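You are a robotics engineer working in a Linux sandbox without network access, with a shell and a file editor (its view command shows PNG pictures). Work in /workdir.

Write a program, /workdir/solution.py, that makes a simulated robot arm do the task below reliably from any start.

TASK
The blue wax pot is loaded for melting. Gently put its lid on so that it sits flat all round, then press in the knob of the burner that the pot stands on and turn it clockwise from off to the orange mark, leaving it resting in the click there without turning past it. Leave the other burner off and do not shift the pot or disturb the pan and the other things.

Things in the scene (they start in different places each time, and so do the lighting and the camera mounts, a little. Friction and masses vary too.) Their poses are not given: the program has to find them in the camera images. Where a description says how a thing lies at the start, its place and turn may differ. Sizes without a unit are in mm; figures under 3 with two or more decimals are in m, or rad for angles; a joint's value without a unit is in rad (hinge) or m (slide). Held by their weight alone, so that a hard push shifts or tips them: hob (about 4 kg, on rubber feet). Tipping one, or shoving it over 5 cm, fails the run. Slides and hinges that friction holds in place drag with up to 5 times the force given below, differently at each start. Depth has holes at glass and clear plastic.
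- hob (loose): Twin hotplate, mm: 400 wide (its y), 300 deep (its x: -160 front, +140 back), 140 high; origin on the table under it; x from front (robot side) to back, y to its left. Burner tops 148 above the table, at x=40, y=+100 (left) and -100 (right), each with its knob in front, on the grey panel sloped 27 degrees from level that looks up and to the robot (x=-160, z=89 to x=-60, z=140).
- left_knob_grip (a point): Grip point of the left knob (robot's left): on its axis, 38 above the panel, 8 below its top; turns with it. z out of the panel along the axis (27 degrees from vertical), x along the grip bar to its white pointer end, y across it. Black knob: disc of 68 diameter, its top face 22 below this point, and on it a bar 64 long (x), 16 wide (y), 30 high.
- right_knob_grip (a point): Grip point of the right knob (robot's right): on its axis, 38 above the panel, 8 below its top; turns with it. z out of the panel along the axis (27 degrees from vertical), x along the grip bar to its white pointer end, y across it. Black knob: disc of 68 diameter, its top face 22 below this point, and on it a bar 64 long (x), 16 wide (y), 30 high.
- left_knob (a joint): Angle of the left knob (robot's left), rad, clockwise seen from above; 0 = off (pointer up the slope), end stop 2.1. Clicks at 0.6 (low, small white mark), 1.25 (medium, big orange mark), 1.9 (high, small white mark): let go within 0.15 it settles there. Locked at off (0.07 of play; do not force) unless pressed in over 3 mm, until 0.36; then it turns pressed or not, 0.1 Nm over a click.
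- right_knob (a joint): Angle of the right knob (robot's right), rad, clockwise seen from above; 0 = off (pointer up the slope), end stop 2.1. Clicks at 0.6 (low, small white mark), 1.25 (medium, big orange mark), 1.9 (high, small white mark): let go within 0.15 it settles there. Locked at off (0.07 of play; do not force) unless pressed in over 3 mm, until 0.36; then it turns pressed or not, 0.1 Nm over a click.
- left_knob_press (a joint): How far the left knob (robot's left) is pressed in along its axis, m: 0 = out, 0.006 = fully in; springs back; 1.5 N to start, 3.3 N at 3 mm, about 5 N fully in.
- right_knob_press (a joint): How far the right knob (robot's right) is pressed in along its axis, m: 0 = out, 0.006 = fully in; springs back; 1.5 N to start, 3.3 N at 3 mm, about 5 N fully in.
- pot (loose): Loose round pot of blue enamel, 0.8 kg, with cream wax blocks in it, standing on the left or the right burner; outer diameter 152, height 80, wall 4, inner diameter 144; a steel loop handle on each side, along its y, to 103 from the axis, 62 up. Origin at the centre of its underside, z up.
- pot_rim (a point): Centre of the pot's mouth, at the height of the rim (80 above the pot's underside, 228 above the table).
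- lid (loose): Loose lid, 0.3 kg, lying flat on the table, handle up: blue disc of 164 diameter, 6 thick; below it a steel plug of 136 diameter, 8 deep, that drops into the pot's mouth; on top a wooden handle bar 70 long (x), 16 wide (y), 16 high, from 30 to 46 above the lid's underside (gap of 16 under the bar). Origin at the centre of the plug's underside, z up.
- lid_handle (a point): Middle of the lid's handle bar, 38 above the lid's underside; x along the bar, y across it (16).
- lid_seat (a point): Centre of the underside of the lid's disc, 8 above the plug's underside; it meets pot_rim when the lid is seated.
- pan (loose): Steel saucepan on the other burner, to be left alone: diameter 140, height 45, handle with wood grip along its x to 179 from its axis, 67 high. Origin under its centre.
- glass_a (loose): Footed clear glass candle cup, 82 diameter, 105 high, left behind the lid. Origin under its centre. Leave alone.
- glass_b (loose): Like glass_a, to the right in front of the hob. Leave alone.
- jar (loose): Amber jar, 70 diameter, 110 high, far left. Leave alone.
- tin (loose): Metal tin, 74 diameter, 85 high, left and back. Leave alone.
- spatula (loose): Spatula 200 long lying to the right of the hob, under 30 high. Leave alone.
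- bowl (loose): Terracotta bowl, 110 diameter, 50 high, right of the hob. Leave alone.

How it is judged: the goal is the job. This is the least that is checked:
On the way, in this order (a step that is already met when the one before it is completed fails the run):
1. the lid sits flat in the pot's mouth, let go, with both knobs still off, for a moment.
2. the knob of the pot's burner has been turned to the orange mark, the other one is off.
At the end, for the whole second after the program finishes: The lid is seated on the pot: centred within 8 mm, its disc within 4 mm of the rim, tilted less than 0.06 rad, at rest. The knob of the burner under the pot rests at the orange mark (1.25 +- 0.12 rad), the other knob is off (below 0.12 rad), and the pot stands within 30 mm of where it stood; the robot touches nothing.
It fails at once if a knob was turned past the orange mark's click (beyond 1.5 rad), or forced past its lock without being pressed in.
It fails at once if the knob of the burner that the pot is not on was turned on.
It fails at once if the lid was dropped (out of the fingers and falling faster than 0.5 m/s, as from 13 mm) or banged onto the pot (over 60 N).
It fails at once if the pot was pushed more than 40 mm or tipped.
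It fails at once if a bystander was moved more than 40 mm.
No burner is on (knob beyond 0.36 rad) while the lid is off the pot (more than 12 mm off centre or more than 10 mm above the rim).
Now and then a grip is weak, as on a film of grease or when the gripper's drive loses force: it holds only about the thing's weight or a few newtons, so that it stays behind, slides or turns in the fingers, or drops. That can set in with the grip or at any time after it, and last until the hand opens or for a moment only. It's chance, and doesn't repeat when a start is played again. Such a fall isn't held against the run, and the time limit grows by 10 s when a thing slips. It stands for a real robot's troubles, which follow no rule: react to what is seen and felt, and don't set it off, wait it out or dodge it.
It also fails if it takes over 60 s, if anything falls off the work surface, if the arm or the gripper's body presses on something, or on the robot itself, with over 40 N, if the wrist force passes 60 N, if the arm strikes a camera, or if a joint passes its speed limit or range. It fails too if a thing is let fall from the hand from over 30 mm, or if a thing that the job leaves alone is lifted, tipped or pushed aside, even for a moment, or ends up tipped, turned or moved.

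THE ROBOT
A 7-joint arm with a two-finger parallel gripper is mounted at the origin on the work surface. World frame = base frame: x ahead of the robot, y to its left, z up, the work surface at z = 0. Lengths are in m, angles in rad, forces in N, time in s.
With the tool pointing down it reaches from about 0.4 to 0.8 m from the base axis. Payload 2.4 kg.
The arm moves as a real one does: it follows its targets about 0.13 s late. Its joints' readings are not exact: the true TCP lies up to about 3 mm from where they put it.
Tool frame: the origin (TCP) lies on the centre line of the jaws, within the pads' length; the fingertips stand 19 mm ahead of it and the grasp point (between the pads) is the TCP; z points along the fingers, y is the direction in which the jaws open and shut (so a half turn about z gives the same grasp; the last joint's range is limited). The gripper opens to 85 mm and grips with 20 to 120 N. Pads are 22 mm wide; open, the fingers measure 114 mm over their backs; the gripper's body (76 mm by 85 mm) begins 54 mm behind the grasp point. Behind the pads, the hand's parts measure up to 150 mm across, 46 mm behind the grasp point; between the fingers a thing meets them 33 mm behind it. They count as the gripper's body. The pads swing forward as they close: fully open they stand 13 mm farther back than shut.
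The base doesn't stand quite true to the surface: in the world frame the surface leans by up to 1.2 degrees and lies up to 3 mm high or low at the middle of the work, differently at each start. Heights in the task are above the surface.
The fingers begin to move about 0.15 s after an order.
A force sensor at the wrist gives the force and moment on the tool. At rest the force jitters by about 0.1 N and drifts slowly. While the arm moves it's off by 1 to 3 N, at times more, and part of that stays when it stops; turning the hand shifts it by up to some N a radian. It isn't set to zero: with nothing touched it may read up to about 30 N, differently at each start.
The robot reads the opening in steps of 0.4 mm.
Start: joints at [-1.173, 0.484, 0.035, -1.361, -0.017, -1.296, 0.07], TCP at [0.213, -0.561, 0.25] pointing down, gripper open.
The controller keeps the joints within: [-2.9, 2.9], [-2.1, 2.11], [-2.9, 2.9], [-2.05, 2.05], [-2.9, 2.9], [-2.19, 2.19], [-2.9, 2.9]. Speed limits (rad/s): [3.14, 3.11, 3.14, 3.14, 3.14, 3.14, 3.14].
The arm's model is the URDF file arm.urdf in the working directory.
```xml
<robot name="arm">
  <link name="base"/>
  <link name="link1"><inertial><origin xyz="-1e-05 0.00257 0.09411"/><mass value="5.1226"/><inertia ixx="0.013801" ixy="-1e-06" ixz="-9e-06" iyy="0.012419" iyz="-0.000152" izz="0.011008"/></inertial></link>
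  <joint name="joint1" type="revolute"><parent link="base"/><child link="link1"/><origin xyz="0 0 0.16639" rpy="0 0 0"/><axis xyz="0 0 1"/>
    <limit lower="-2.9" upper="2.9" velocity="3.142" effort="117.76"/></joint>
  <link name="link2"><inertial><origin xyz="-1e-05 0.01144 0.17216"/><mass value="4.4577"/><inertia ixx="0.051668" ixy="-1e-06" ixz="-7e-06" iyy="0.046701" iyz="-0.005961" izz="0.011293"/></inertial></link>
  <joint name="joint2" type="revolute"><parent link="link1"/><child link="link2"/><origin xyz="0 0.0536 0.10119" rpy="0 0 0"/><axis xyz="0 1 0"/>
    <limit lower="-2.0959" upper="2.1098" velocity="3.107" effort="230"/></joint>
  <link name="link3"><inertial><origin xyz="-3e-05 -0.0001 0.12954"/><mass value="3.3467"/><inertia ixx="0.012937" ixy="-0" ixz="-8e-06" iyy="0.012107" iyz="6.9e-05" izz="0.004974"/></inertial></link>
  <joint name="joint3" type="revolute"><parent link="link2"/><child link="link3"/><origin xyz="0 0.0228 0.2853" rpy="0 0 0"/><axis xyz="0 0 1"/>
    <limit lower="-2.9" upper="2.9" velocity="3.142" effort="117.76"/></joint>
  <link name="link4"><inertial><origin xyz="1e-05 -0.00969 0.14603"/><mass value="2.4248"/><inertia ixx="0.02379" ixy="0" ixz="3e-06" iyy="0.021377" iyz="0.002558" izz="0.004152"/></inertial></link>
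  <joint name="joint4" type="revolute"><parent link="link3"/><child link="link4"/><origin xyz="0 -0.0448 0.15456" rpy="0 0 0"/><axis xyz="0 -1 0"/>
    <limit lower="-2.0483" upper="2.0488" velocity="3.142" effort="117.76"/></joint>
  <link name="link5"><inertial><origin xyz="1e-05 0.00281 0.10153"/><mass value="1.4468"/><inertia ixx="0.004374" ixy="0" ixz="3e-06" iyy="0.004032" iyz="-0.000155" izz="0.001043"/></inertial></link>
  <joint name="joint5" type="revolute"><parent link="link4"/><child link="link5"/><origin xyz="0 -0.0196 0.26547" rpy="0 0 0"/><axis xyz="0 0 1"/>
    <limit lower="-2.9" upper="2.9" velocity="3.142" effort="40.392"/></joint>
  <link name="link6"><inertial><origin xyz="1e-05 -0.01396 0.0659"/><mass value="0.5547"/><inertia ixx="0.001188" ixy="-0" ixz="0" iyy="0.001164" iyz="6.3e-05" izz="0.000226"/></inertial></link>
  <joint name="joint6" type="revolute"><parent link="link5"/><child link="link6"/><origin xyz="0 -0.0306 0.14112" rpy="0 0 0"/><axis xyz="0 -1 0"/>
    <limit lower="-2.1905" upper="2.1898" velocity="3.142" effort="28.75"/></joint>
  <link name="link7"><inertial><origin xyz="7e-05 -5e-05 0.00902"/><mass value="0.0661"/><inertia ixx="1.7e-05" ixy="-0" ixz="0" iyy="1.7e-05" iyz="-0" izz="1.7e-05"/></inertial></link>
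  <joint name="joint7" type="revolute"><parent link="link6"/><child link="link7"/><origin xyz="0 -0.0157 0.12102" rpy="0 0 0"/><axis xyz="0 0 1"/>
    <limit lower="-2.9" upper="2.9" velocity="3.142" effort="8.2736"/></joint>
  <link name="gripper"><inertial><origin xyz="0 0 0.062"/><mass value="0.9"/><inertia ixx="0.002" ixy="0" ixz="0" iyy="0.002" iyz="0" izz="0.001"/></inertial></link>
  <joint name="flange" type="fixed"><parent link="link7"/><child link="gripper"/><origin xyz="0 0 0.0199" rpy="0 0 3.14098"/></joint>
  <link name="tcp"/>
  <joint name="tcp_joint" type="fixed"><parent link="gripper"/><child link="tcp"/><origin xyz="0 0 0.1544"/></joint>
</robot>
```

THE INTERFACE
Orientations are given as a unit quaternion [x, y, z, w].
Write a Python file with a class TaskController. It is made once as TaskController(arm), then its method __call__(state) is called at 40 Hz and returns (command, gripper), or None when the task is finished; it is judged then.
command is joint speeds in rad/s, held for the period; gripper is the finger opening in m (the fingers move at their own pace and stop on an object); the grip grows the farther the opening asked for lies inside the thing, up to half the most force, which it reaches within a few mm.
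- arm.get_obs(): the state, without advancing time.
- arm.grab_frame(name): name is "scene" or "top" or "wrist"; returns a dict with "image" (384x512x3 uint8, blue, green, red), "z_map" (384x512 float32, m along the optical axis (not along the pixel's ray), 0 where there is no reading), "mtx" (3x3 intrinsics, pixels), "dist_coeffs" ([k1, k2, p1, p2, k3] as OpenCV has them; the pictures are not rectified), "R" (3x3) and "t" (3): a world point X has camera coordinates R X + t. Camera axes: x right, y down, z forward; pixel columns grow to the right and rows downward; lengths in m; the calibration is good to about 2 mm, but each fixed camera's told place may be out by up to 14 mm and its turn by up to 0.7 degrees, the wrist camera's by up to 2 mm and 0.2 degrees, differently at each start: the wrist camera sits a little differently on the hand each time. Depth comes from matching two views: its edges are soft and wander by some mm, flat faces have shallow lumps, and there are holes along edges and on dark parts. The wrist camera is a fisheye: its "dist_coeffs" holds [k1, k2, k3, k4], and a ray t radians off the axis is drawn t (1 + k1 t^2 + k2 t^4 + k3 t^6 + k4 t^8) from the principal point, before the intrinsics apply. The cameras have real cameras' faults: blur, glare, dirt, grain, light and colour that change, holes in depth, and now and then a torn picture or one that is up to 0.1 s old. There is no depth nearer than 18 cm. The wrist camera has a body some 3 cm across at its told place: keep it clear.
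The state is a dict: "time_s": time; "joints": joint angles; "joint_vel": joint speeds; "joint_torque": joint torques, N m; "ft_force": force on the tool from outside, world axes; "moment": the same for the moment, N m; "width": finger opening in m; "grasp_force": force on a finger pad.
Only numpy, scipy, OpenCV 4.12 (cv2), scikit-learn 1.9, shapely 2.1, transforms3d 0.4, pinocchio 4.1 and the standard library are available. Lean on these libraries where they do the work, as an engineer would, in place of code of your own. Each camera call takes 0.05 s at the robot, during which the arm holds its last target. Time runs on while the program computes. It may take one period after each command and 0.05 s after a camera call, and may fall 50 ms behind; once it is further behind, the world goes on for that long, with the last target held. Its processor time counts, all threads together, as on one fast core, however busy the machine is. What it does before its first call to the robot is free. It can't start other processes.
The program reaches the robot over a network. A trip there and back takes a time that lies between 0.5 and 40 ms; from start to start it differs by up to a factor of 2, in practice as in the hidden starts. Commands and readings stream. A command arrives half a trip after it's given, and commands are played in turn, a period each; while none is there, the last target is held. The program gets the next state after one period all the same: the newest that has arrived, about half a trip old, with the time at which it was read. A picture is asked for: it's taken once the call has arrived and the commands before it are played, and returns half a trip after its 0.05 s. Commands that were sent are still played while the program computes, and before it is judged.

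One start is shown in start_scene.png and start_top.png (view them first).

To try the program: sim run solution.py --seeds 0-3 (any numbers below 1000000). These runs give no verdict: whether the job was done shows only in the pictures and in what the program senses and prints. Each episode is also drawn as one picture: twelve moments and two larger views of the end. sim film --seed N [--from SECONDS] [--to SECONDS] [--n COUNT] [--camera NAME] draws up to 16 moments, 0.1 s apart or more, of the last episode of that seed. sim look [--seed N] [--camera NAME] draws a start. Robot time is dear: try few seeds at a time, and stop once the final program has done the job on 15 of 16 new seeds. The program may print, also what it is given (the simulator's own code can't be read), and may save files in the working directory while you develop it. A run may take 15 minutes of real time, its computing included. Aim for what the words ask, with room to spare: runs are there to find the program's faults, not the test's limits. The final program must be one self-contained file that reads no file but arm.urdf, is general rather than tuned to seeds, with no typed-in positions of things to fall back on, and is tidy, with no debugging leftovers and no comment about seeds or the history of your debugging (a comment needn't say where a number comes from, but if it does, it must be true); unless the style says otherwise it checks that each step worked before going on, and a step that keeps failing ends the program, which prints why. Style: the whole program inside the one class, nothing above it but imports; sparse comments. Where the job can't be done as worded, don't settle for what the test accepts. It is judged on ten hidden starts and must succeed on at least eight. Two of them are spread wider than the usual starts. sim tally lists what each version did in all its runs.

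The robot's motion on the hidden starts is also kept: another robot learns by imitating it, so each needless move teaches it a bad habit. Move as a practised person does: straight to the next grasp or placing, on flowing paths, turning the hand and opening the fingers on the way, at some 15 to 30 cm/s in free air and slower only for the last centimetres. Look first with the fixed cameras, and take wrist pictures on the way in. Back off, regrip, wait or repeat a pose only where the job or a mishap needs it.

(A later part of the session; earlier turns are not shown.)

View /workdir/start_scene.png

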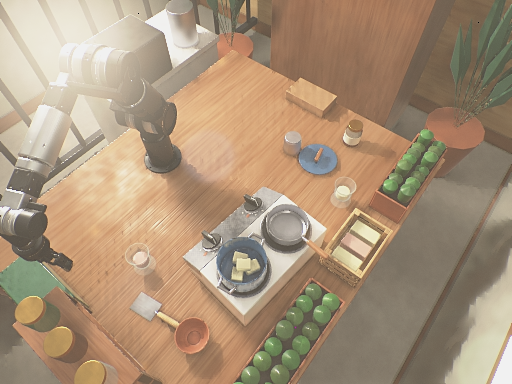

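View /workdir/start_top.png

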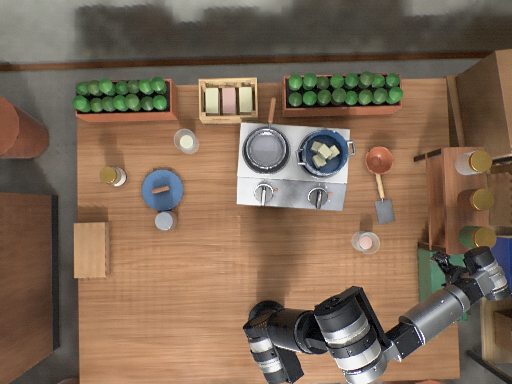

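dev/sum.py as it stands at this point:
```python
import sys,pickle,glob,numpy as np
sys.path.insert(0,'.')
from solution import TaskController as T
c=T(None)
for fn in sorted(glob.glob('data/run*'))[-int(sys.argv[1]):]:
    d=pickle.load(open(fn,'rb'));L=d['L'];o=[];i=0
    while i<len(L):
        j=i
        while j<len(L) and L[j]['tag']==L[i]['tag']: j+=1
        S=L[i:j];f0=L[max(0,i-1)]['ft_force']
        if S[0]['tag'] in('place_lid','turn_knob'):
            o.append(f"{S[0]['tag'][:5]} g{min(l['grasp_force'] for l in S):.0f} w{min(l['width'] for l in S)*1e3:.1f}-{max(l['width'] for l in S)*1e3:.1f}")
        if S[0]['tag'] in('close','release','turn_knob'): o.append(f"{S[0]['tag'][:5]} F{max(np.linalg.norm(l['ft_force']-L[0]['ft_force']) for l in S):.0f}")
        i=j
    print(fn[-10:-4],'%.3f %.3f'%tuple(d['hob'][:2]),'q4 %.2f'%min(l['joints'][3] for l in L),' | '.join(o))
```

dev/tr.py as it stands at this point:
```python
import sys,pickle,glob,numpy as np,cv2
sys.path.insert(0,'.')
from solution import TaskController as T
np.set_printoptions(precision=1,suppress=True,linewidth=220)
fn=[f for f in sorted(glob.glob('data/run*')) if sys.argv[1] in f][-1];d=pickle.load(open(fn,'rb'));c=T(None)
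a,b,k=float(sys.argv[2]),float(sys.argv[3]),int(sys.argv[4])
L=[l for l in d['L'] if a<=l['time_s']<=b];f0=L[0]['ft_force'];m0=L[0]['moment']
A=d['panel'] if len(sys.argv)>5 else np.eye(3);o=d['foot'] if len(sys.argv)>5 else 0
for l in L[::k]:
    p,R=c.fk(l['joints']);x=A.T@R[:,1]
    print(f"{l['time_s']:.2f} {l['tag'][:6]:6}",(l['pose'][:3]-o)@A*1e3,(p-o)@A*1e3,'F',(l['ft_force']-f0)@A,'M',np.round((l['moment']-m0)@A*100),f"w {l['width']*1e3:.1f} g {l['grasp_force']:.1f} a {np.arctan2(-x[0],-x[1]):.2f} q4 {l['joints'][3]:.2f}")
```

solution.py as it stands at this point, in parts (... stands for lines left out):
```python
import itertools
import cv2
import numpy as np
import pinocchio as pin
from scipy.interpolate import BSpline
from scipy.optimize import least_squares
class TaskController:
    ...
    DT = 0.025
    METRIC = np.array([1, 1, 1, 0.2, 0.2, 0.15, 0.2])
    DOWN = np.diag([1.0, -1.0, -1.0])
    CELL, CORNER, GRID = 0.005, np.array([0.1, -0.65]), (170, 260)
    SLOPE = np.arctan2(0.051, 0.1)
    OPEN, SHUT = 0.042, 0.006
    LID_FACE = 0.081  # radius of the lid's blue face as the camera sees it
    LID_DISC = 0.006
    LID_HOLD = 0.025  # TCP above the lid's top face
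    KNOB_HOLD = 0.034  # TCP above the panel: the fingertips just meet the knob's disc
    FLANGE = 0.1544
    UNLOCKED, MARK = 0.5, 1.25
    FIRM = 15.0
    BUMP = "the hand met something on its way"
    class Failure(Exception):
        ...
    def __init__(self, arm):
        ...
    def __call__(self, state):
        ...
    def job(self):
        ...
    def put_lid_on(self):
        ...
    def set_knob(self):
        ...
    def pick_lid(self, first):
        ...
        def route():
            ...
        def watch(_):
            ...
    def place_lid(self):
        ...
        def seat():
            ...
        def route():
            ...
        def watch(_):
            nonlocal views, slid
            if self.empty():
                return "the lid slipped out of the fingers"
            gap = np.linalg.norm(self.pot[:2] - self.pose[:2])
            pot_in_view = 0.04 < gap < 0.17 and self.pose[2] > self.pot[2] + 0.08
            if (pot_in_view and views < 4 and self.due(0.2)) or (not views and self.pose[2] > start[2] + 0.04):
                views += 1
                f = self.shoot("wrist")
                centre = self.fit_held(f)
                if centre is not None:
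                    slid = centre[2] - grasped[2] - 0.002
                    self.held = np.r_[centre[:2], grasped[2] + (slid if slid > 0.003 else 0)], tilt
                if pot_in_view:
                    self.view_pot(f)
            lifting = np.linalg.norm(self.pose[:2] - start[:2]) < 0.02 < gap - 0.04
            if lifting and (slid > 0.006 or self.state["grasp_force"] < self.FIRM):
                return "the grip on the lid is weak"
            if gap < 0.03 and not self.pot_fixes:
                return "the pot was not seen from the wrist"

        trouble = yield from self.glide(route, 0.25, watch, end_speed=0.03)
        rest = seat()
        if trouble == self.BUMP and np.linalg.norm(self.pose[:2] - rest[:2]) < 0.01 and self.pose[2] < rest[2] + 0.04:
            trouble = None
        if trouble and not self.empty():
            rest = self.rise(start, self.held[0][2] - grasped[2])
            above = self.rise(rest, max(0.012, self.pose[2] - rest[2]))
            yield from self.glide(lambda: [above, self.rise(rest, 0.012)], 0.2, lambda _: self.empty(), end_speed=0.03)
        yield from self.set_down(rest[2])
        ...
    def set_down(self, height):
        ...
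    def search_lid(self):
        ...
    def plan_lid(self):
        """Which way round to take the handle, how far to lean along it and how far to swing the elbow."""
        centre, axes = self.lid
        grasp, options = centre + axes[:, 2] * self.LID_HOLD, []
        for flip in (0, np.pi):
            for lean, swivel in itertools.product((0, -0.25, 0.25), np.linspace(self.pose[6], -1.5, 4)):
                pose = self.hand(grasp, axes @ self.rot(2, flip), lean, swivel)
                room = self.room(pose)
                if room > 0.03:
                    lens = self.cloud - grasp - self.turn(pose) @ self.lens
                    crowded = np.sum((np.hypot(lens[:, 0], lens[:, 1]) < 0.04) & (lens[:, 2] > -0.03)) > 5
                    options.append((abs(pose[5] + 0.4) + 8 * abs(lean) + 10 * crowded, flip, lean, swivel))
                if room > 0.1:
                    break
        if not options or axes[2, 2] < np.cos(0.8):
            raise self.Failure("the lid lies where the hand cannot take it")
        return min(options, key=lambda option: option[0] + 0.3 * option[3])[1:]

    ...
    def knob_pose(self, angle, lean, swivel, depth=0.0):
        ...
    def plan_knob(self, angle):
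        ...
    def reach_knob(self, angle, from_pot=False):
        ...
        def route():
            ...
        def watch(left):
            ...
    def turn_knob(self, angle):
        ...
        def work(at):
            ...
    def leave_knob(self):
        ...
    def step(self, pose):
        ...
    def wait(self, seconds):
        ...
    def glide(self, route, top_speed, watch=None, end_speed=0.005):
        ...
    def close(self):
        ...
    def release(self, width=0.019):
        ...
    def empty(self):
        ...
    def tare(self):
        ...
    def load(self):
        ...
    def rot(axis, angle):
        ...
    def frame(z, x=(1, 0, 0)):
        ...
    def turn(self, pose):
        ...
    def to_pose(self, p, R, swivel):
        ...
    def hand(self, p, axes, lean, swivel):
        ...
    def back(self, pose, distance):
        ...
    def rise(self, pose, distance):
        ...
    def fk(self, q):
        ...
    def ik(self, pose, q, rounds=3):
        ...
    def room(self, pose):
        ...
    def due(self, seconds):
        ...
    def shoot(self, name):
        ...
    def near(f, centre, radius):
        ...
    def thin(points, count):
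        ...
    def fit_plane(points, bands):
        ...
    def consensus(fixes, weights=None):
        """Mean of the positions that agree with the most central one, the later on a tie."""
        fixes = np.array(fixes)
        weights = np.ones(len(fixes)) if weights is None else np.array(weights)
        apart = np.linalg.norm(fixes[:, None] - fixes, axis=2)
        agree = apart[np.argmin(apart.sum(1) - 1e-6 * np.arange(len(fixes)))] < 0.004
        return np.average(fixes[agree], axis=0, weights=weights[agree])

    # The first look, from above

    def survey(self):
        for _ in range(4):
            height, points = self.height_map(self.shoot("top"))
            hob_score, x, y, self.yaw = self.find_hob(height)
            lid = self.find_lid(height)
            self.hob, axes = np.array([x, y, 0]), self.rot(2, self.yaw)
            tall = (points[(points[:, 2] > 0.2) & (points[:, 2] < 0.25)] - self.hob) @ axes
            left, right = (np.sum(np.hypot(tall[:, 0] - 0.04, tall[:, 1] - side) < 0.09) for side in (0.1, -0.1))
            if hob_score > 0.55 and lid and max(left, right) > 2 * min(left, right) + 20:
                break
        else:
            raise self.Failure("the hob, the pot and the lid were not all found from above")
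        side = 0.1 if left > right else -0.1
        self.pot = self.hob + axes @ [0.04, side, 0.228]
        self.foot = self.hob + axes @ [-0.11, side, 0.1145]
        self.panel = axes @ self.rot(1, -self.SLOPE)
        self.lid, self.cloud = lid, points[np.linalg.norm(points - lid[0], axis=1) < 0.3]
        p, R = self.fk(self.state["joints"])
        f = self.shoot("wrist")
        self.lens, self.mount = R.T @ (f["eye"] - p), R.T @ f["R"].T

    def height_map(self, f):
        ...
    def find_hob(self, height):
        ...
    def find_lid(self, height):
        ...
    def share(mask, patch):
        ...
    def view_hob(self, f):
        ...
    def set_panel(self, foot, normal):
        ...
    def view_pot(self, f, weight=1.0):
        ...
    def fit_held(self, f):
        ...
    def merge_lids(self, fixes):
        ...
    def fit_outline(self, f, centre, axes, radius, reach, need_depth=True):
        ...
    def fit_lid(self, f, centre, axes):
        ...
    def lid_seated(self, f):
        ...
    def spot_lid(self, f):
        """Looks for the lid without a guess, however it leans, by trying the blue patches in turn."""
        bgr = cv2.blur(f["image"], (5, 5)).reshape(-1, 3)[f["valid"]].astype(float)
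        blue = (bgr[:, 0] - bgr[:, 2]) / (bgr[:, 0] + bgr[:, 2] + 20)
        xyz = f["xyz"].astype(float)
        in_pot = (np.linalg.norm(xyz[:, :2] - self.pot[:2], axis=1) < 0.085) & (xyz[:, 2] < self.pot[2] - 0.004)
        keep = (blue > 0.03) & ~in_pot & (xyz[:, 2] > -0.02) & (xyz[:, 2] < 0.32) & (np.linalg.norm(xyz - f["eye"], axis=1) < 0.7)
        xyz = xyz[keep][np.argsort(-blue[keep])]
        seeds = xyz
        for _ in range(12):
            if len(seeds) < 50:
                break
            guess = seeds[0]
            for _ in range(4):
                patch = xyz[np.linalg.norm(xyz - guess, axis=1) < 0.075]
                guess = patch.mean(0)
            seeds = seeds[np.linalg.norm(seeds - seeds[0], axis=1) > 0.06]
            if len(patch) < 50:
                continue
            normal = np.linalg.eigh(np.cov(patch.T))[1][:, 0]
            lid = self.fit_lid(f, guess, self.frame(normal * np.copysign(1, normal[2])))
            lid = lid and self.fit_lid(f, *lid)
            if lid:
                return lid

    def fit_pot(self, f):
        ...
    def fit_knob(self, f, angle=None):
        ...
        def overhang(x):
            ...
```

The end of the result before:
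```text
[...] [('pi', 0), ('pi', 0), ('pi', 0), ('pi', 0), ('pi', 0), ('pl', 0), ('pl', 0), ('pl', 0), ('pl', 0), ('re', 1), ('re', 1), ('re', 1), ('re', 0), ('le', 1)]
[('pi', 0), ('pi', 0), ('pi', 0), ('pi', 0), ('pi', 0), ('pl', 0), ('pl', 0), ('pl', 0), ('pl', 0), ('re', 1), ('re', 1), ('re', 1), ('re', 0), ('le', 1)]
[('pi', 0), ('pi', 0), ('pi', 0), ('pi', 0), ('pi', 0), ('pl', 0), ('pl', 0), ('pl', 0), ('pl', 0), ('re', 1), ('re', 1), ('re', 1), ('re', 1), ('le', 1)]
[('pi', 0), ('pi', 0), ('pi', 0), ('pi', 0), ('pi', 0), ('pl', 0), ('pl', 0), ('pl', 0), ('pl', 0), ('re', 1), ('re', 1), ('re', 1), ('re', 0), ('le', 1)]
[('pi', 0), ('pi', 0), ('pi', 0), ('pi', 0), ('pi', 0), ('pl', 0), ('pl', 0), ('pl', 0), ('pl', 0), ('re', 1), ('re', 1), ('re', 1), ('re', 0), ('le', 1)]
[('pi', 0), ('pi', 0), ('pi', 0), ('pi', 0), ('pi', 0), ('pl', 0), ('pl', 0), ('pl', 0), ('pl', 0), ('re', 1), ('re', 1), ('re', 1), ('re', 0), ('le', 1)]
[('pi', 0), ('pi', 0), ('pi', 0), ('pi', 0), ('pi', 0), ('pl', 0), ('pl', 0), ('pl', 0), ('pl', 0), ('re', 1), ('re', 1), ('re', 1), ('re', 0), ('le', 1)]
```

```bash
cd /workdir; python - <<'E'
s=open('solution.py').read()
def rep(a,b):
    global s
    assert s.count(a)==1,(s.count(a),a)
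    s=s.replace(a,b)
rep('''        for _ in range(4):
            height, points = self.height_map(self.shoot("top"))''','''        for camera in ("top", "scene", "top", "scene"):
            height, points = self.height_map(self.shoot(camera))''')
rep("were not all found from above","were not all found by the fixed cameras")
rep("# The first look, from above","# The first look, with the fixed cameras")
rep('''                    options.append((abs(pose[5] + 0.4) + 8 * abs(lean) + 10 * crowded, flip, lean, swivel))
''','''                    effort = abs(pose[5] + 0.4) + 8 * abs(lean) + 0.3 * abs(swivel)
                    options.append((effort + 5 * max(0, 0.1 - room) + 10 * crowded, flip, lean, swivel))
''')
rep("min(options, key=lambda option: option[0] + 0.3 * option[3])[1:]","min(options)[1:]")
rep("lifting = np.linalg.norm(self.pose[:2] - start[:2]) < 0.02 < gap - 0.04","lifting = np.linalg.norm(self.pose[:2] - start[:2]) < 0.02 and gap > 0.06")
rep('''            above = self.rise(rest, max(0.012, self.pose[2] - rest[2]))
            yield from self.glide(lambda: [above, self.rise(rest, 0.012)], 0.2, lambda _: self.empty(), end_speed=0.03)
''','''            if self.pose[2] > rest[2] + 0.015:
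                way = [self.rise(rest, self.pose[2] - rest[2]), self.rise(rest, 0.012)]
                yield from self.glide(lambda: way, 0.2, lambda _: self.empty(), end_speed=0.03)
''')
open('solution.py','w').write(s)
E
python dev/mk.py 0; sim run dev/run.py --seeds 8-15 | grep -v 'drawn\|printed' | cut -c1-150; python dev/sum.py 8
```

```text
seed 8: ran (23.62 s, 0.53 s of it while the program computed)
  peaks (forces smoothed over 0.04 s; joint_speed as a share of its limit): {'wrist_N': 17.24, 'joint_speed': 0.21}
    8.0 s: the grip on the lid is weak
    Done: the lid is seated and the knob rests at the orange mark.
    /workdir/data/run1799216202.85.pkl 0.562_-0.068 lean/swivel 0.44000000000000006 -0.75
seed 9: ran (18.82 s, 0.41 s of it while the program computed)
  peaks (forces smoothed over 0.04 s; joint_speed as a share of its limit): {'wrist_N': 22.01, 'joint_speed': 0.35}
    Done: the lid is seated and the knob rests at the orange mark.
    /workdir/data/run1799216181.40.pkl 0.622_-0.037 lean/swivel 0.11000000000000001 -0.75
seed 10: ran (19.03 s, 0.33 s of it while the program computed)
  peaks (forces smoothed over 0.04 s; joint_speed as a share of its limit): {'wrist_N': 17.45, 'joint_speed': 0.36}
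    Done: the lid is seated and the knob rests at the orange mark.
    /workdir/data/run1799216180.38.pkl 0.593_-0.088 lean/swivel 0.11000000000000001 -0.25
seed 11: ran (18.92 s, 0.47 s of it while the program computed)
  peaks (forces smoothed over 0.04 s; joint_speed as a share of its limit): {'wrist_N': 16.9, 'joint_speed': 0.22}
    Done: the lid is seated and the knob rests at the orange mark.
    /workdir/data/run1799216182.41.pkl 0.562_-0.057 lean/swivel 0.33000000000000007 -1.0
seed 12: ran (19.68 s, 0.47 s of it while the program computed)
  peaks (forces smoothed over 0.04 s; joint_speed as a share of its limit): {'wrist_N': 19.88, 'joint_speed': 0.3}
    Done: the lid is seated and the knob rests at the orange mark.
    /workdir/data/run1799216240.42.pkl 0.573_-0.078 lean/swivel 0.11000000000000001 -0.75
seed 13: ran (19.37 s, 0.63 s of it while the program computed)
  peaks (forces smoothed over 0.04 s; joint_speed as a share of its limit): {'wrist_N': 17.24, 'joint_speed': 0.38}
    Done: the lid is seated and the knob rests at the orange mark.
    /workdir/data/run1799216238.16.pkl 0.593_-0.138 lean/swivel 0.0 0.0
seed 14: ran (18.93 s, 0.45 s of it while the program computed)
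  peaks (forces smoothed over 0.04 s; joint_speed as a share of its limit): {'wrist_N': 14.97, 'joint_speed': 0.32}
    Done: the lid is seated and the knob rests at the orange mark.
    /workdir/data/run1799216239.80.pkl 0.562_0.032 lean/swivel 0.33000000000000007 -1.25
seed 15: ran (19.26 s, 0.32 s of it while the program computed)
  peaks (forces smoothed over 0.04 s; joint_speed as a share of its limit): {'wrist_N': 18.89, 'joint_speed': 0.43}
    Done: the lid is seated and the knob rests at the orange mark.
    /workdir/data/run1799216258.82.pkl 0.593_-0.078 lean/swivel 0.0 -0.25
8 run
180.38 0.593 -0.088 q4 -1.95 close F17 | place g60 w15.0-15.0 | relea F15 | close F9 | turn_ g63 w15.0-15.0 | turn_ F18 | relea F7
181.40 0.622 -0.037 q4 -2.03 close F17 | place g60 w15.0-15.0 | relea F14 | close F6 | turn_ g63 w15.0-15.0 | turn_ F24 | relea F6
182.41 0.562 -0.057 q4 -1.96 close F17 | place g60 w15.0-15.0 | relea F12 | close F4 | turn_ g62 w15.0-15.0 | turn_ F19 | relea F5
202.85 0.562 -0.068 q4 -1.98 close F8 | place g4 w15.0-15.8 | relea F2 | close F8 | place g60 w15.0-15.0 | relea F14 | close F8 | turn_ g63 w15.0-15.0 | turn_ F19 | relea F5
238.16 0.593 -0.138 q4 -1.98 close F23 | place g59 w15.0-15.0 | relea F16 | close F9 | turn_ g63 w15.0-15.0 | turn_ F18 | relea F5
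239.80 0.562 0.032 q4 -1.99 close F21 | place g60 w15.0-15.0 | relea F11 | close F1 | turn_ g62 w15.0-15.0 | turn_ F16 | relea F1
240.42 0.573 -0.078 q4 -1.99 close F7 | place g60 w15.0-15.0 | relea F14 | close F5 | turn_ g63 w15.0-15.0 | turn_ F22 | relea F6
258.82 0.593 -0.078 q4 -1.99 close F19 | place g60 w15.0-15.0 | relea F13 | close F9 | turn_ g63 w15.0-15.0 | turn_ F19 | relea F7
```

```bash
cd /workdir; python - <<'E'
import pickle,glob
d=pickle.load(open(glob.glob('data/run*202.85*')[0],'rb'));print('\n'.join(d['ev']))
d=pickle.load(open(glob.glob('data/run*181.40*')[0],'rb'));print('\n'.join(d['ev']));print([(l['tag'],round(l['time_s'],2)) for l in d['L'] if l['joints'][3]<-2.01][::6])
E
python dev/tr.py 202.85 6 9 4;echo; python dev/tr.py 181.40 13.6 15.6 2 k; ls -t pics | head -8
```

```text
0.00 >pick_lid
2.87 pick_lid fit_knob [[447.7, 34.0, 117.3], [-441.3, -33.2, 896.8], 13.0] 8ms
2.87 pick_lid fit_pot [[599.3, 47.1, 227.6], 1000.0] 12ms
3.23 pick_lid fit_knob [[445.6, 34.8, 116.4], [-447.0, -30.7, 894.0], 36.5] 8ms
3.23 pick_lid fit_pot [[598.6, 47.2, 227.7], 1000.0] 8ms
4.12 pick_lid fit_lid [[448.1, 383.8, 14.1], [[-988.0, 154.0, 7.0], [8.0, 6.0, 1000.0]]] 8ms
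4.39 pick_lid fit_lid [[447.9, 384.3, 14.4], [[-985.0, 175.0, 5.0], [7.0, 9.0, 1000.0]]] 7ms
4.66 pick_lid fit_lid [[447.5, 384.4, 14.7], [[-988.0, 152.0, 8.0], [8.0, 4.0, 1000.0]]] 10ms
5.78 >close
6.20 >place_lid
6.78 >set_down
7.80 >release
   place_lid -> the grip on the lid is weak
8.00 >search_lid
8.00 >release
9.20 search_lid spot_lid [[446.9, 385.2, 14.5], [[989.0, -151.0, -7.0], [8.0, 5.0, 1000.0]]] 20ms
   search_lid -> False
9.20 >pick_lid
9.47 pick_lid fit_lid [[446.7, 385.2, 14.7], [[987.0, -161.0, -7.0], [8.0, 4.0, 1000.0]]] 4ms
10.51 >close
10.93 >place_lid
11.28 place_lid fit_held [-0.3, -0.7, 27.7] 12ms
13.03 place_lid fit_held [-0.3, -0.8, 27.6] 16ms
13.03 place_lid fit_pot [[597.1, 47.4, 228.1], 541.7] 12ms
13.29 place_lid fit_held [-0.3, -0.8, 27.4] 12ms
13.29 place_lid fit_pot [[597.5, 47.6, 228.0], 666.7] 8ms
13.56 place_lid fit_held [-0.3, -0.8, 27.4] 8ms
13.56 place_lid fit_pot [[597.9, 47.8, 228.4], 666.7] 8ms
14.55 >set_down
15.30 >release
15.53 >reach_knob
16.25 reach_knob lid_seated True 0ms
16.94 reach_knob fit_knob [[445.4, 35.7, 116.5], [-444.2, -31.5, 895.4], 45.5] 8ms
17.21 reach_knob fit_knob [[445.6, 35.3, 116.6], [-447.6, -33.1, 893.6], 33.4] 12ms
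17.48 reach_knob fit_knob [[445.9, 35.4, 116.7], [-445.2, -31.6, 894.9], 46.1] 8ms
18.29 >turn_knob
18.29 >close
20.92 >leave_knob
20.92 >release
22.17 leave_knob fit_knob [[445.8, 33.5, 116.7], [-443.7, -37.4, 895.4], 1238.6] 8ms
   leave_knob -> 1.2385710229858808
0.00 >pick_lid
3.02 pick_lid fit_knob [[497.2, 46.5, 116.8], [-444.9, -25.1, 895.3], 19.8] 4ms
3.02 pick_lid fit_pot [[647.2, 62.9, 227.1], 1000.0] 12ms
3.39 pick_lid fit_knob [[496.7, 48.0, 117.0], [-439.1, -27.2, 898.1], 41.8] 12ms
3.39 pick_lid fit_pot [[646.9, 63.7, 227.1], 1000.0] 12ms
4.18 pick_lid fit_lid [[578.7, 356.0, 12.2], [[-881.0, -472.0, 17.0], [15.0, 8.0, 1000.0]]] 4ms
4.47 pick_lid fit_lid [[578.4, 356.6, 12.1], [[-860.0, -509.0, 19.0], [14.0, 13.0, 1000.0]]] 12ms
4.75 pick_lid fit_lid [[578.4, 356.8, 12.1], [[-865.0, -501.0, 13.0], [10.0, 9.0, 1000.0]]] 8ms
5.84 >close
6.24 >place_lid
6.59 place_lid fit_held [-1.0, 0.4, 28.5] 12ms
8.16 place_lid fit_held [-0.9, 0.7, 28.4] 8ms
8.16 place_lid fit_pot [[646.1, 63.8, 227.3], 375.0] 8ms
8.43 place_lid fit_held [-0.9, 0.6, 28.4] 4ms
8.43 place_lid fit_pot [[646.6, 63.8, 227.4], 458.3] 8ms
8.71 place_lid fit_held [-0.9, 0.5, 28.7] 8ms
8.71 place_lid fit_pot [[646.6, 64.4, 227.9], 666.7] 4ms
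9.72 >set_down
10.47 >release
10.68 >reach_knob
11.43 reach_knob lid_seated True 0ms
12.32 reach_knob fit_knob [[496.0, 47.6, 116.1], [-442.4, -27.1, 896.4], 31.7] 4ms
12.58 reach_knob fit_knob [[495.7, 47.3, 115.8], [-444.5, -28.8, 895.3], 22.2] 4ms
12.87 reach_knob fit_knob [[496.2, 47.6, 116.0], [-443.6, -28.2, 895.8], 22.6] 5ms
13.66 >turn_knob
13.66 >close
16.23 >leave_knob
16.23 >release
17.46 leave_knob fit_knob [[494.3, 46.4, 114.9], [-439.2, -28.1, 898.0], 1245.8] 8ms
   leave_knob -> 1.2457584554154295
[('leave_knob', 16.81), ('leave_knob', 16.96), ('leave_knob', 17.11), ('leave_knob', 17.26), ('leave_knob', 17.41)]
6.00 close  [448.  384.3  39.4] [448.4 385.1  40.6] F [0. 0. 0.] M [0. 0. 0.] w 35.0 g 0.0 a 0.16 q4 -1.59
6.10 close  [448.  384.3  39.4] [448.5 385.1  40.6] F [-0.2 -0.   0.1] M [-1. -0. -0.] w 20.0 g 0.0 a 0.16 q4 -1.59
6.20 place_ [448.  384.3  39.8] [448.7 385.3  40.7] F [-1.6  0.1  9.3] M [ 3. 32.  0.] w 15.0 g 61.9 a 0.16 q4 -1.59
6.30 place_ [448.  384.3  45.9] [448.7 385.2  40.7] F [-1.6 -0.2  9.7] M [-2. 32. -1.] w 15.0 g 61.9 a 0.16 q4 -1.59
6.40 place_ [448.1 384.3  58.9] [448.  384.6  41.5] F [ 0.2  0.5 -3.5] M [ 7. -0.  0.] w 15.4 g 45.3 a 0.16 q4 -1.59
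6.50 place_ [448.1 384.4  61.7] [447.1 383.1  48.6] F [ 0.1 -0.4 -1.7] M [10. -1.  1.] w 15.8 g 9.0 a 0.16 q4 -1.59
6.60 place_ [448.1 384.4  56.3] [449.4 383.9  60.8] F [ 0.5 -0.4  0.9] M [-9. -0.  1.] w 15.8 g 5.1 a 0.17 q4 -1.58
6.70 place_ [448.1 384.3  52.3] [450.1 384.9  62.4] F [-0.  -0.7  0.6] M [-16.   2.  -1.] w 15.8 g 7.4 a 0.17 q4 -1.58
6.80 set_do [448.1 384.3  50. ] [449.6 385.6  58.1] F [-0.2  0.1  0.9] M [-2. -1. -2.] w 15.8 g 10.6 a 0.16 q4 -1.58
6.90 set_do [448.1 384.3  47.7] [448.8 385.6  53.5] F [0.1 1.  1.2] M [16. -1. -3.] w 15.8 g 13.0 a 0.16 q4 -1.58
7.00 set_do [448.1 384.3  45.8] [448.6 385.4  50.4] F [0.2 1.2 1. ] M [15. -2.  0.] w 15.8 g 9.2 a 0.16 q4 -1.58
7.10 set_do [448.1 384.3  44.2] [448.6 385.1  48.1] F [-0.1  1.5  0.7] M [16. -2.  0.] w 15.8 g 8.8 a 0.16 q4 -1.59
7.20 set_do [448.  384.3  42.6] [448.6 385.   46.2] F [-0.3  0.9  0.8] M [16. -3. -0.] w 15.8 g 8.8 a 0.16 q4 -1.59
7.30 set_do [448.  384.3  41. ] [448.6 384.9  44.6] F [0.3 0.9 0.2] M [16. -3. -1.] w 15.8 g 8.8 a 0.16 q4 -1.59
7.40 set_do [448.  384.3  39.4] [448.6 384.8  43. ] F [-0.4  0.5  0.7] M [18. -2.  0.] w 15.8 g 8.8 a 0.16 q4 -1.59
7.50 set_do [448.  384.3  37.8] [448.6 384.8  41.4] F [0.1 1.2 1.5] M [16. -1.  1.] w 15.8 g 8.9 a 0.16 q4 -1.59
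7.60 set_do [448.  384.3  36.2] [448.6 384.8  39.7] F [0.1 1.  1. ] M [15. -3. -0.] w 15.8 g 8.9 a 0.16 q4 -1.59
7.70 set_do [448.  384.3  34.6] [448.6 384.8  38.1] F [-0.1  1.   0.8] M [17. -3. -1.] w 15.8 g 8.9 a 0.16 q4 -1.59
7.80 releas [448.  384.3  33.4] [448.6 384.7  36.5] F [0.2 1.  1.2] M [17. -2. -0.] w 15.8 g 8.9 a 0.16 q4 -1.59
7.90 releas [448.  384.3  33.4] [448.5 384.7  34.9] F [0.2 0.8 0.4] M [16. -1. -0.] w 15.8 g 8.9 a 0.16 q4 -1.59
8.00 search [448.  384.3  33.8] [448.4 384.5  34.1] F [-0.   0.1  0. ] M [-1. -1. -0.] w 19.2 g 0.0 a 0.16 q4 -1.59
8.10 search [448.  384.3  39.9] [448.3 384.4  34. ] F [-0.1 -0.   0.3] M [0. 1. 0.] w 34.3 g 0.0 a 0.16 q4 -1.59
8.20 search [448.1 384.3  53.1] [447.8 383.9  35. ] F [-0.2 -0.4 -0.4] M [ 1. -1.  1.] w 42.0 g 0.0 a 0.16 q4 -1.59
8.30 search [448.3 384.4  73.2] [447.  382.9  42.8] F [ 0.4 -0.1 -0.7] M [-0.  2.  0.] w 42.0 g 0.0 a 0.16 q4 -1.59
8.40 search [448.5 384.5  97.2] [447.9 383.5  59.3] F [ 0.4  0.2 -1.1] M [ 0. -1. -0.] w 42.0 g 0.0 a 0.16 q4 -1.58
8.50 search [448.7 384.5 118.3] [448.7 384.   81.7] F [-0.7  0.4 -1.4] M [-1. -0. -1.] w 42.0 g 0.0 a 0.16 q4 -1.57
8.60 search [448.8 384.6 136.4] [449.3 384.5 105. ] F [-0.1  0.3  1.2] M [-1.  1. -0.] w 42.0 g 0.0 a 0.16 q4 -1.55
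8.70 search [448.9 384.6 150.8] [449.6 384.7 125.5] F [ 0.5  0.3 -0.2] M [-1. -0.  0.] w 42.0 g 0.0 a 0.16 q4 -1.53
8.80 search [449.  384.7 161.3] [449.8 384.7 142.5] F [-0.1  1.2  0.2] M [-1.  1. -2.] w 42.0 g 0.0 a 0.16 q4 -1.52
8.90 search [449.1 384.7 169. ] [449.8 384.8 155.6] F [ 0.7  0.7 -0.5] M [-1. -0. -0.] w 42.0 g 0.0 a 0.16 q4 -1.51
9.00 search [449.2 384.7 174.6] [449.7 384.8 164.8] F [ 0.2 -0.2 -0. ] M [-1. -0.  1.] w 42.0 g 0.0 a 0.16 q4 -1.50

13.61 reach_ [ 0. -0. 35.] [ 1.1  1.5 42.1] F [0. 0. 0.] M [0. 0. 0.] w 42.0 g 0.0 a -0.00 q4 -1.97
13.66 close  [-0.  -0.  34.9] [ 1.   1.5 39.7] F [-0.2 -0.2 -0.2] M [-2.  0. -1.] w 42.0 g 0.0 a -0.00 q4 -1.97
13.71 close  [-0.  -0.  34.9] [ 0.9  1.3 37.8] F [-0.1 -0.6 -0.2] M [-0.  1. -1.] w 42.0 g 0.0 a -0.00 q4 -1.97
13.76 close  [-0.  -0.  34.9] [ 0.8  0.9 36.5] F [-0.2 -0.2 -0.2] M [-2. -1. -0.] w 42.0 g 0.0 a -0.00 q4 -1.97
13.81 close  [-0.  -0.  34.9] [ 0.7  0.7 35.9] F [-0.1 -0.4  0.2] M [-2.  1.  1.] w 42.0 g 0.0 a -0.00 q4 -1.97
13.86 close  [-0.  -0.  34.9] [ 0.7  0.6 35.7] F [-0.3 -0.4  0.3] M [-1.  1. -1.] w 37.3 g 0.0 a -0.00 q4 -1.97
13.91 close  [-0.  -0.  34.9] [ 0.8  0.5 35.6] F [-0.2 -0.4  0.3] M [-2.  0. -1.] w 30.0 g 0.0 a -0.00 q4 -1.97
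13.96 close  [-0.  -0.  34.9] [ 0.9  0.5 35.6] F [-0.2 -0.5  0.1] M [-2.  1. -0.] w 22.3 g 0.0 a -0.00 q4 -1.97
14.01 close  [-0.  -0.  34.9] [ 0.9  0.7 35.6] F [-2.1  4.9  1. ] M [79. 19. -9.] w 15.4 g 40.1 a -0.00 q4 -1.97
14.06 turn_k [ 0.  -0.  34.4] [ 1.   0.8 35.6] F [-0.8  1.7  1. ] M [28. 19. -2.] w 15.0 g 62.9 a 0.00 q4 -1.97
14.11 turn_k [-0.   0.  33.4] [ 0.9  0.7 35.5] F [-0.5  2.7  1. ] M [54.  7. -5.] w 15.0 g 63.0 a 0.00 q4 -1.97
14.16 turn_k [-0.   0.  32.4] [ 0.9  0.8 35.4] F [-0.1  1.7  1.2] M [34.  3. -6.] w 15.0 g 63.0 a -0.00 q4 -1.97
14.21 turn_k [-0.   0.  31.7] [ 1.   0.8 34.9] F [-0.5  1.3  1.5] M [28. 10. -5.] w 15.0 g 63.0 a -0.00 q4 -1.97
14.26 turn_k [-0.   0.  31.3] [ 0.9  0.8 34.1] F [-0.6  2.   1.9] M [36.  6. -6.] w 15.0 g 63.0 a -0.00 q4 -1.97
14.31 turn_k [-0.   0.  30.9] [ 0.9  0.8 33.1] F [-0.   2.9  2.2] M [53.  2. -7.] w 15.0 g 63.1 a -0.00 q4 -1.96
14.36 turn_k [ 0.   0.  30.5] [ 0.9  0.8 32.4] F [0.5 3.4 2.5] M [69.  1. -7.] w 15.0 g 63.2 a -0.00 q4 -1.96
14.41 turn_k [ 0.   0.  30.1] [ 0.9  0.8 31.8] F [0.4 3.4 3.1] M [76. -0. -9.] w 15.0 g 63.2 a -0.00 q4 -1.96
14.46 turn_k [ 0.   0.  29.7] [ 0.9  0.8 31.3] F [0.3 3.6 3.5] M [80.  0. -9.] w 15.0 g 63.3 a -0.00 q4 -1.96
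14.51 turn_k [ 0.   0.1 29.3] [ 0.9  0.8 30.9] F [0.3 3.8 3.5] M [ 83.   2. -10.] w 15.0 g 63.3 a -0.00 q4 -1.96
14.56 turn_k [ 0.   0.1 28.9] [ 0.9  0.7 30.6] F [0.5 4.3 3.9] M [ 87.   3. -12.] w 15.0 g 63.3 a -0.00 q4 -1.96
14.61 turn_k [ 0.   0.1 28.5] [ 0.9  0.7 30.2] F [0.5 4.2 4.1] M [ 92.   2. -10.] w 15.0 g 63.4 a -0.00 q4 -1.96
14.66 turn_k [ 0.   0.2 28.1] [ 0.9  0.7 29.8] F [0.1 4.4 7.4] M [ 97.   7. -11.] w 15.0 g 63.8 a -0.00 q4 -1.96
14.71 turn_k [ 0.   0.2 29.1] [ 1.   0.8 29.5] F [-0.6  4.4 18. ] M [ 96.  53. -12.] w 15.0 g 65.1 a -0.00 q4 -1.96
14.76 turn_k [-0.   0.3 29.7] [ 1.   0.7 29.4] F [-1.7  5.6 23.1] M [120.  81. -12.] w 15.0 g 65.9 a -0.00 q4 -1.96
14.81 turn_k [-0.   0.3 30.2] [ 1.   0.7 29.4] F [-1.3  6.1 22.1] M [130.  70. -11.] w 15.0 g 65.9 a 0.00 q4 -1.96
14.86 turn_k [-0.   0.4 30.7] [ 1.   0.7 29.5] F [-1.5  5.2 18.8] M [111.  66. -11.] w 15.0 g 65.6 a 0.00 q4 -1.96
14.91 turn_k [-0.   0.4 30.7] [ 1.   0.8 29.7] F [-2.1  3.2  9. ] M [66. 65. -6.] w 15.0 g 64.2 a 0.01 q4 -1.96
14.96 turn_k [-0.1  0.4 30.7] [ 1.   0.7 30. ] F [-2.2  4.3  4. ] M [87. 56. -7.] w 15.0 g 63.4 a 0.03 q4 -1.96
15.01 turn_k [-0.1  0.5 30.6] [ 1.   0.7 30.3] F [-1.1  5.3  4.2] M [100.  38.  -9.] w 15.0 g 63.3 a 0.05 q4 -1.96
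15.06 turn_k [-0.1  0.5 30.6] [ 1.   0.6 30.4] F [-1.1  5.1  3.9] M [82. 30. -6.] w 15.0 g 63.2 a 0.07 q4 -1.96
15.11 turn_k [-0.1  0.6 30.5] [ 0.9  0.6 30.4] F [0.  4.3 4.3] M [84. 12. -5.] w 15.0 g 63.2 a 0.10 q4 -1.96
15.16 turn_k [-0.1  0.6 30.5] [ 0.9  0.5 30.3] F [1.1 3.3 4.2] M [83. -3. -6.] w 15.0 g 63.3 a 0.14 q4 -1.96
15.21 turn_k [-0.1  0.6 30.5] [ 0.9  0.4 30.3] F [0.1 3.3 4.3] M [71.  3. -3.] w 15.0 g 63.3 a 0.18 q4 -1.96
15.26 turn_k [-0.1  0.6 30.4] [ 0.8  0.3 30.2] F [-0.   2.7  3.6] M [61.  4. -1.] w 15.0 g 63.3 a 0.23 q4 -1.96
15.31 turn_k [-0.1  0.6 30.3] [ 0.8  0.2 30.2] F [-0.   3.2  3. ] M [53.  4. 14.] w 15.0 g 63.2 a 0.28 q4 -1.96
15.36 turn_k [-0.1  0.6 30.6] [ 0.8  0.2 30.1] F [-0.9  1.6  3.1] M [30. 22. 11.] w 15.0 g 63.2 a 0.33 q4 -1.96
15.41 turn_k [-0.1  0.6 31.4] [ 0.8  0.1 30.1] F [-3.1  0.5  3.8] M [12. 52. 12.] w 15.0 g 63.2 a 0.39 q4 -1.96
15.46 turn_k [-0.1  0.6 32.1] [ 0.8 -0.  30.1] F [-4.5 -0.6  3.2] M [ 4. 71. 10.] w 15.0 g 63.2 a 0.45 q4 -1.96
15.51 turn_k [-0.1  0.6 32.9] [ 0.8 -0.1 30.4] F [-4.3  0.2  3.4] M [12. 70.  7.] w 15.0 g 63.2 a 0.51 q4 -1.96
15.56 turn_k [-0.1  0.6 33.6] [ 0.7 -0.2 30.9] F [-3.8  0.4  3.8] M [ 9. 74.  3.] w 15.0 g 63.2 a 0.57 q4 -1.96
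film_31_15.png
film_31_14.png
film_31_13.png
film_31_12.png
film_31_11.png
film_31_10.png
film_31_9.png
film_31_8.png
```

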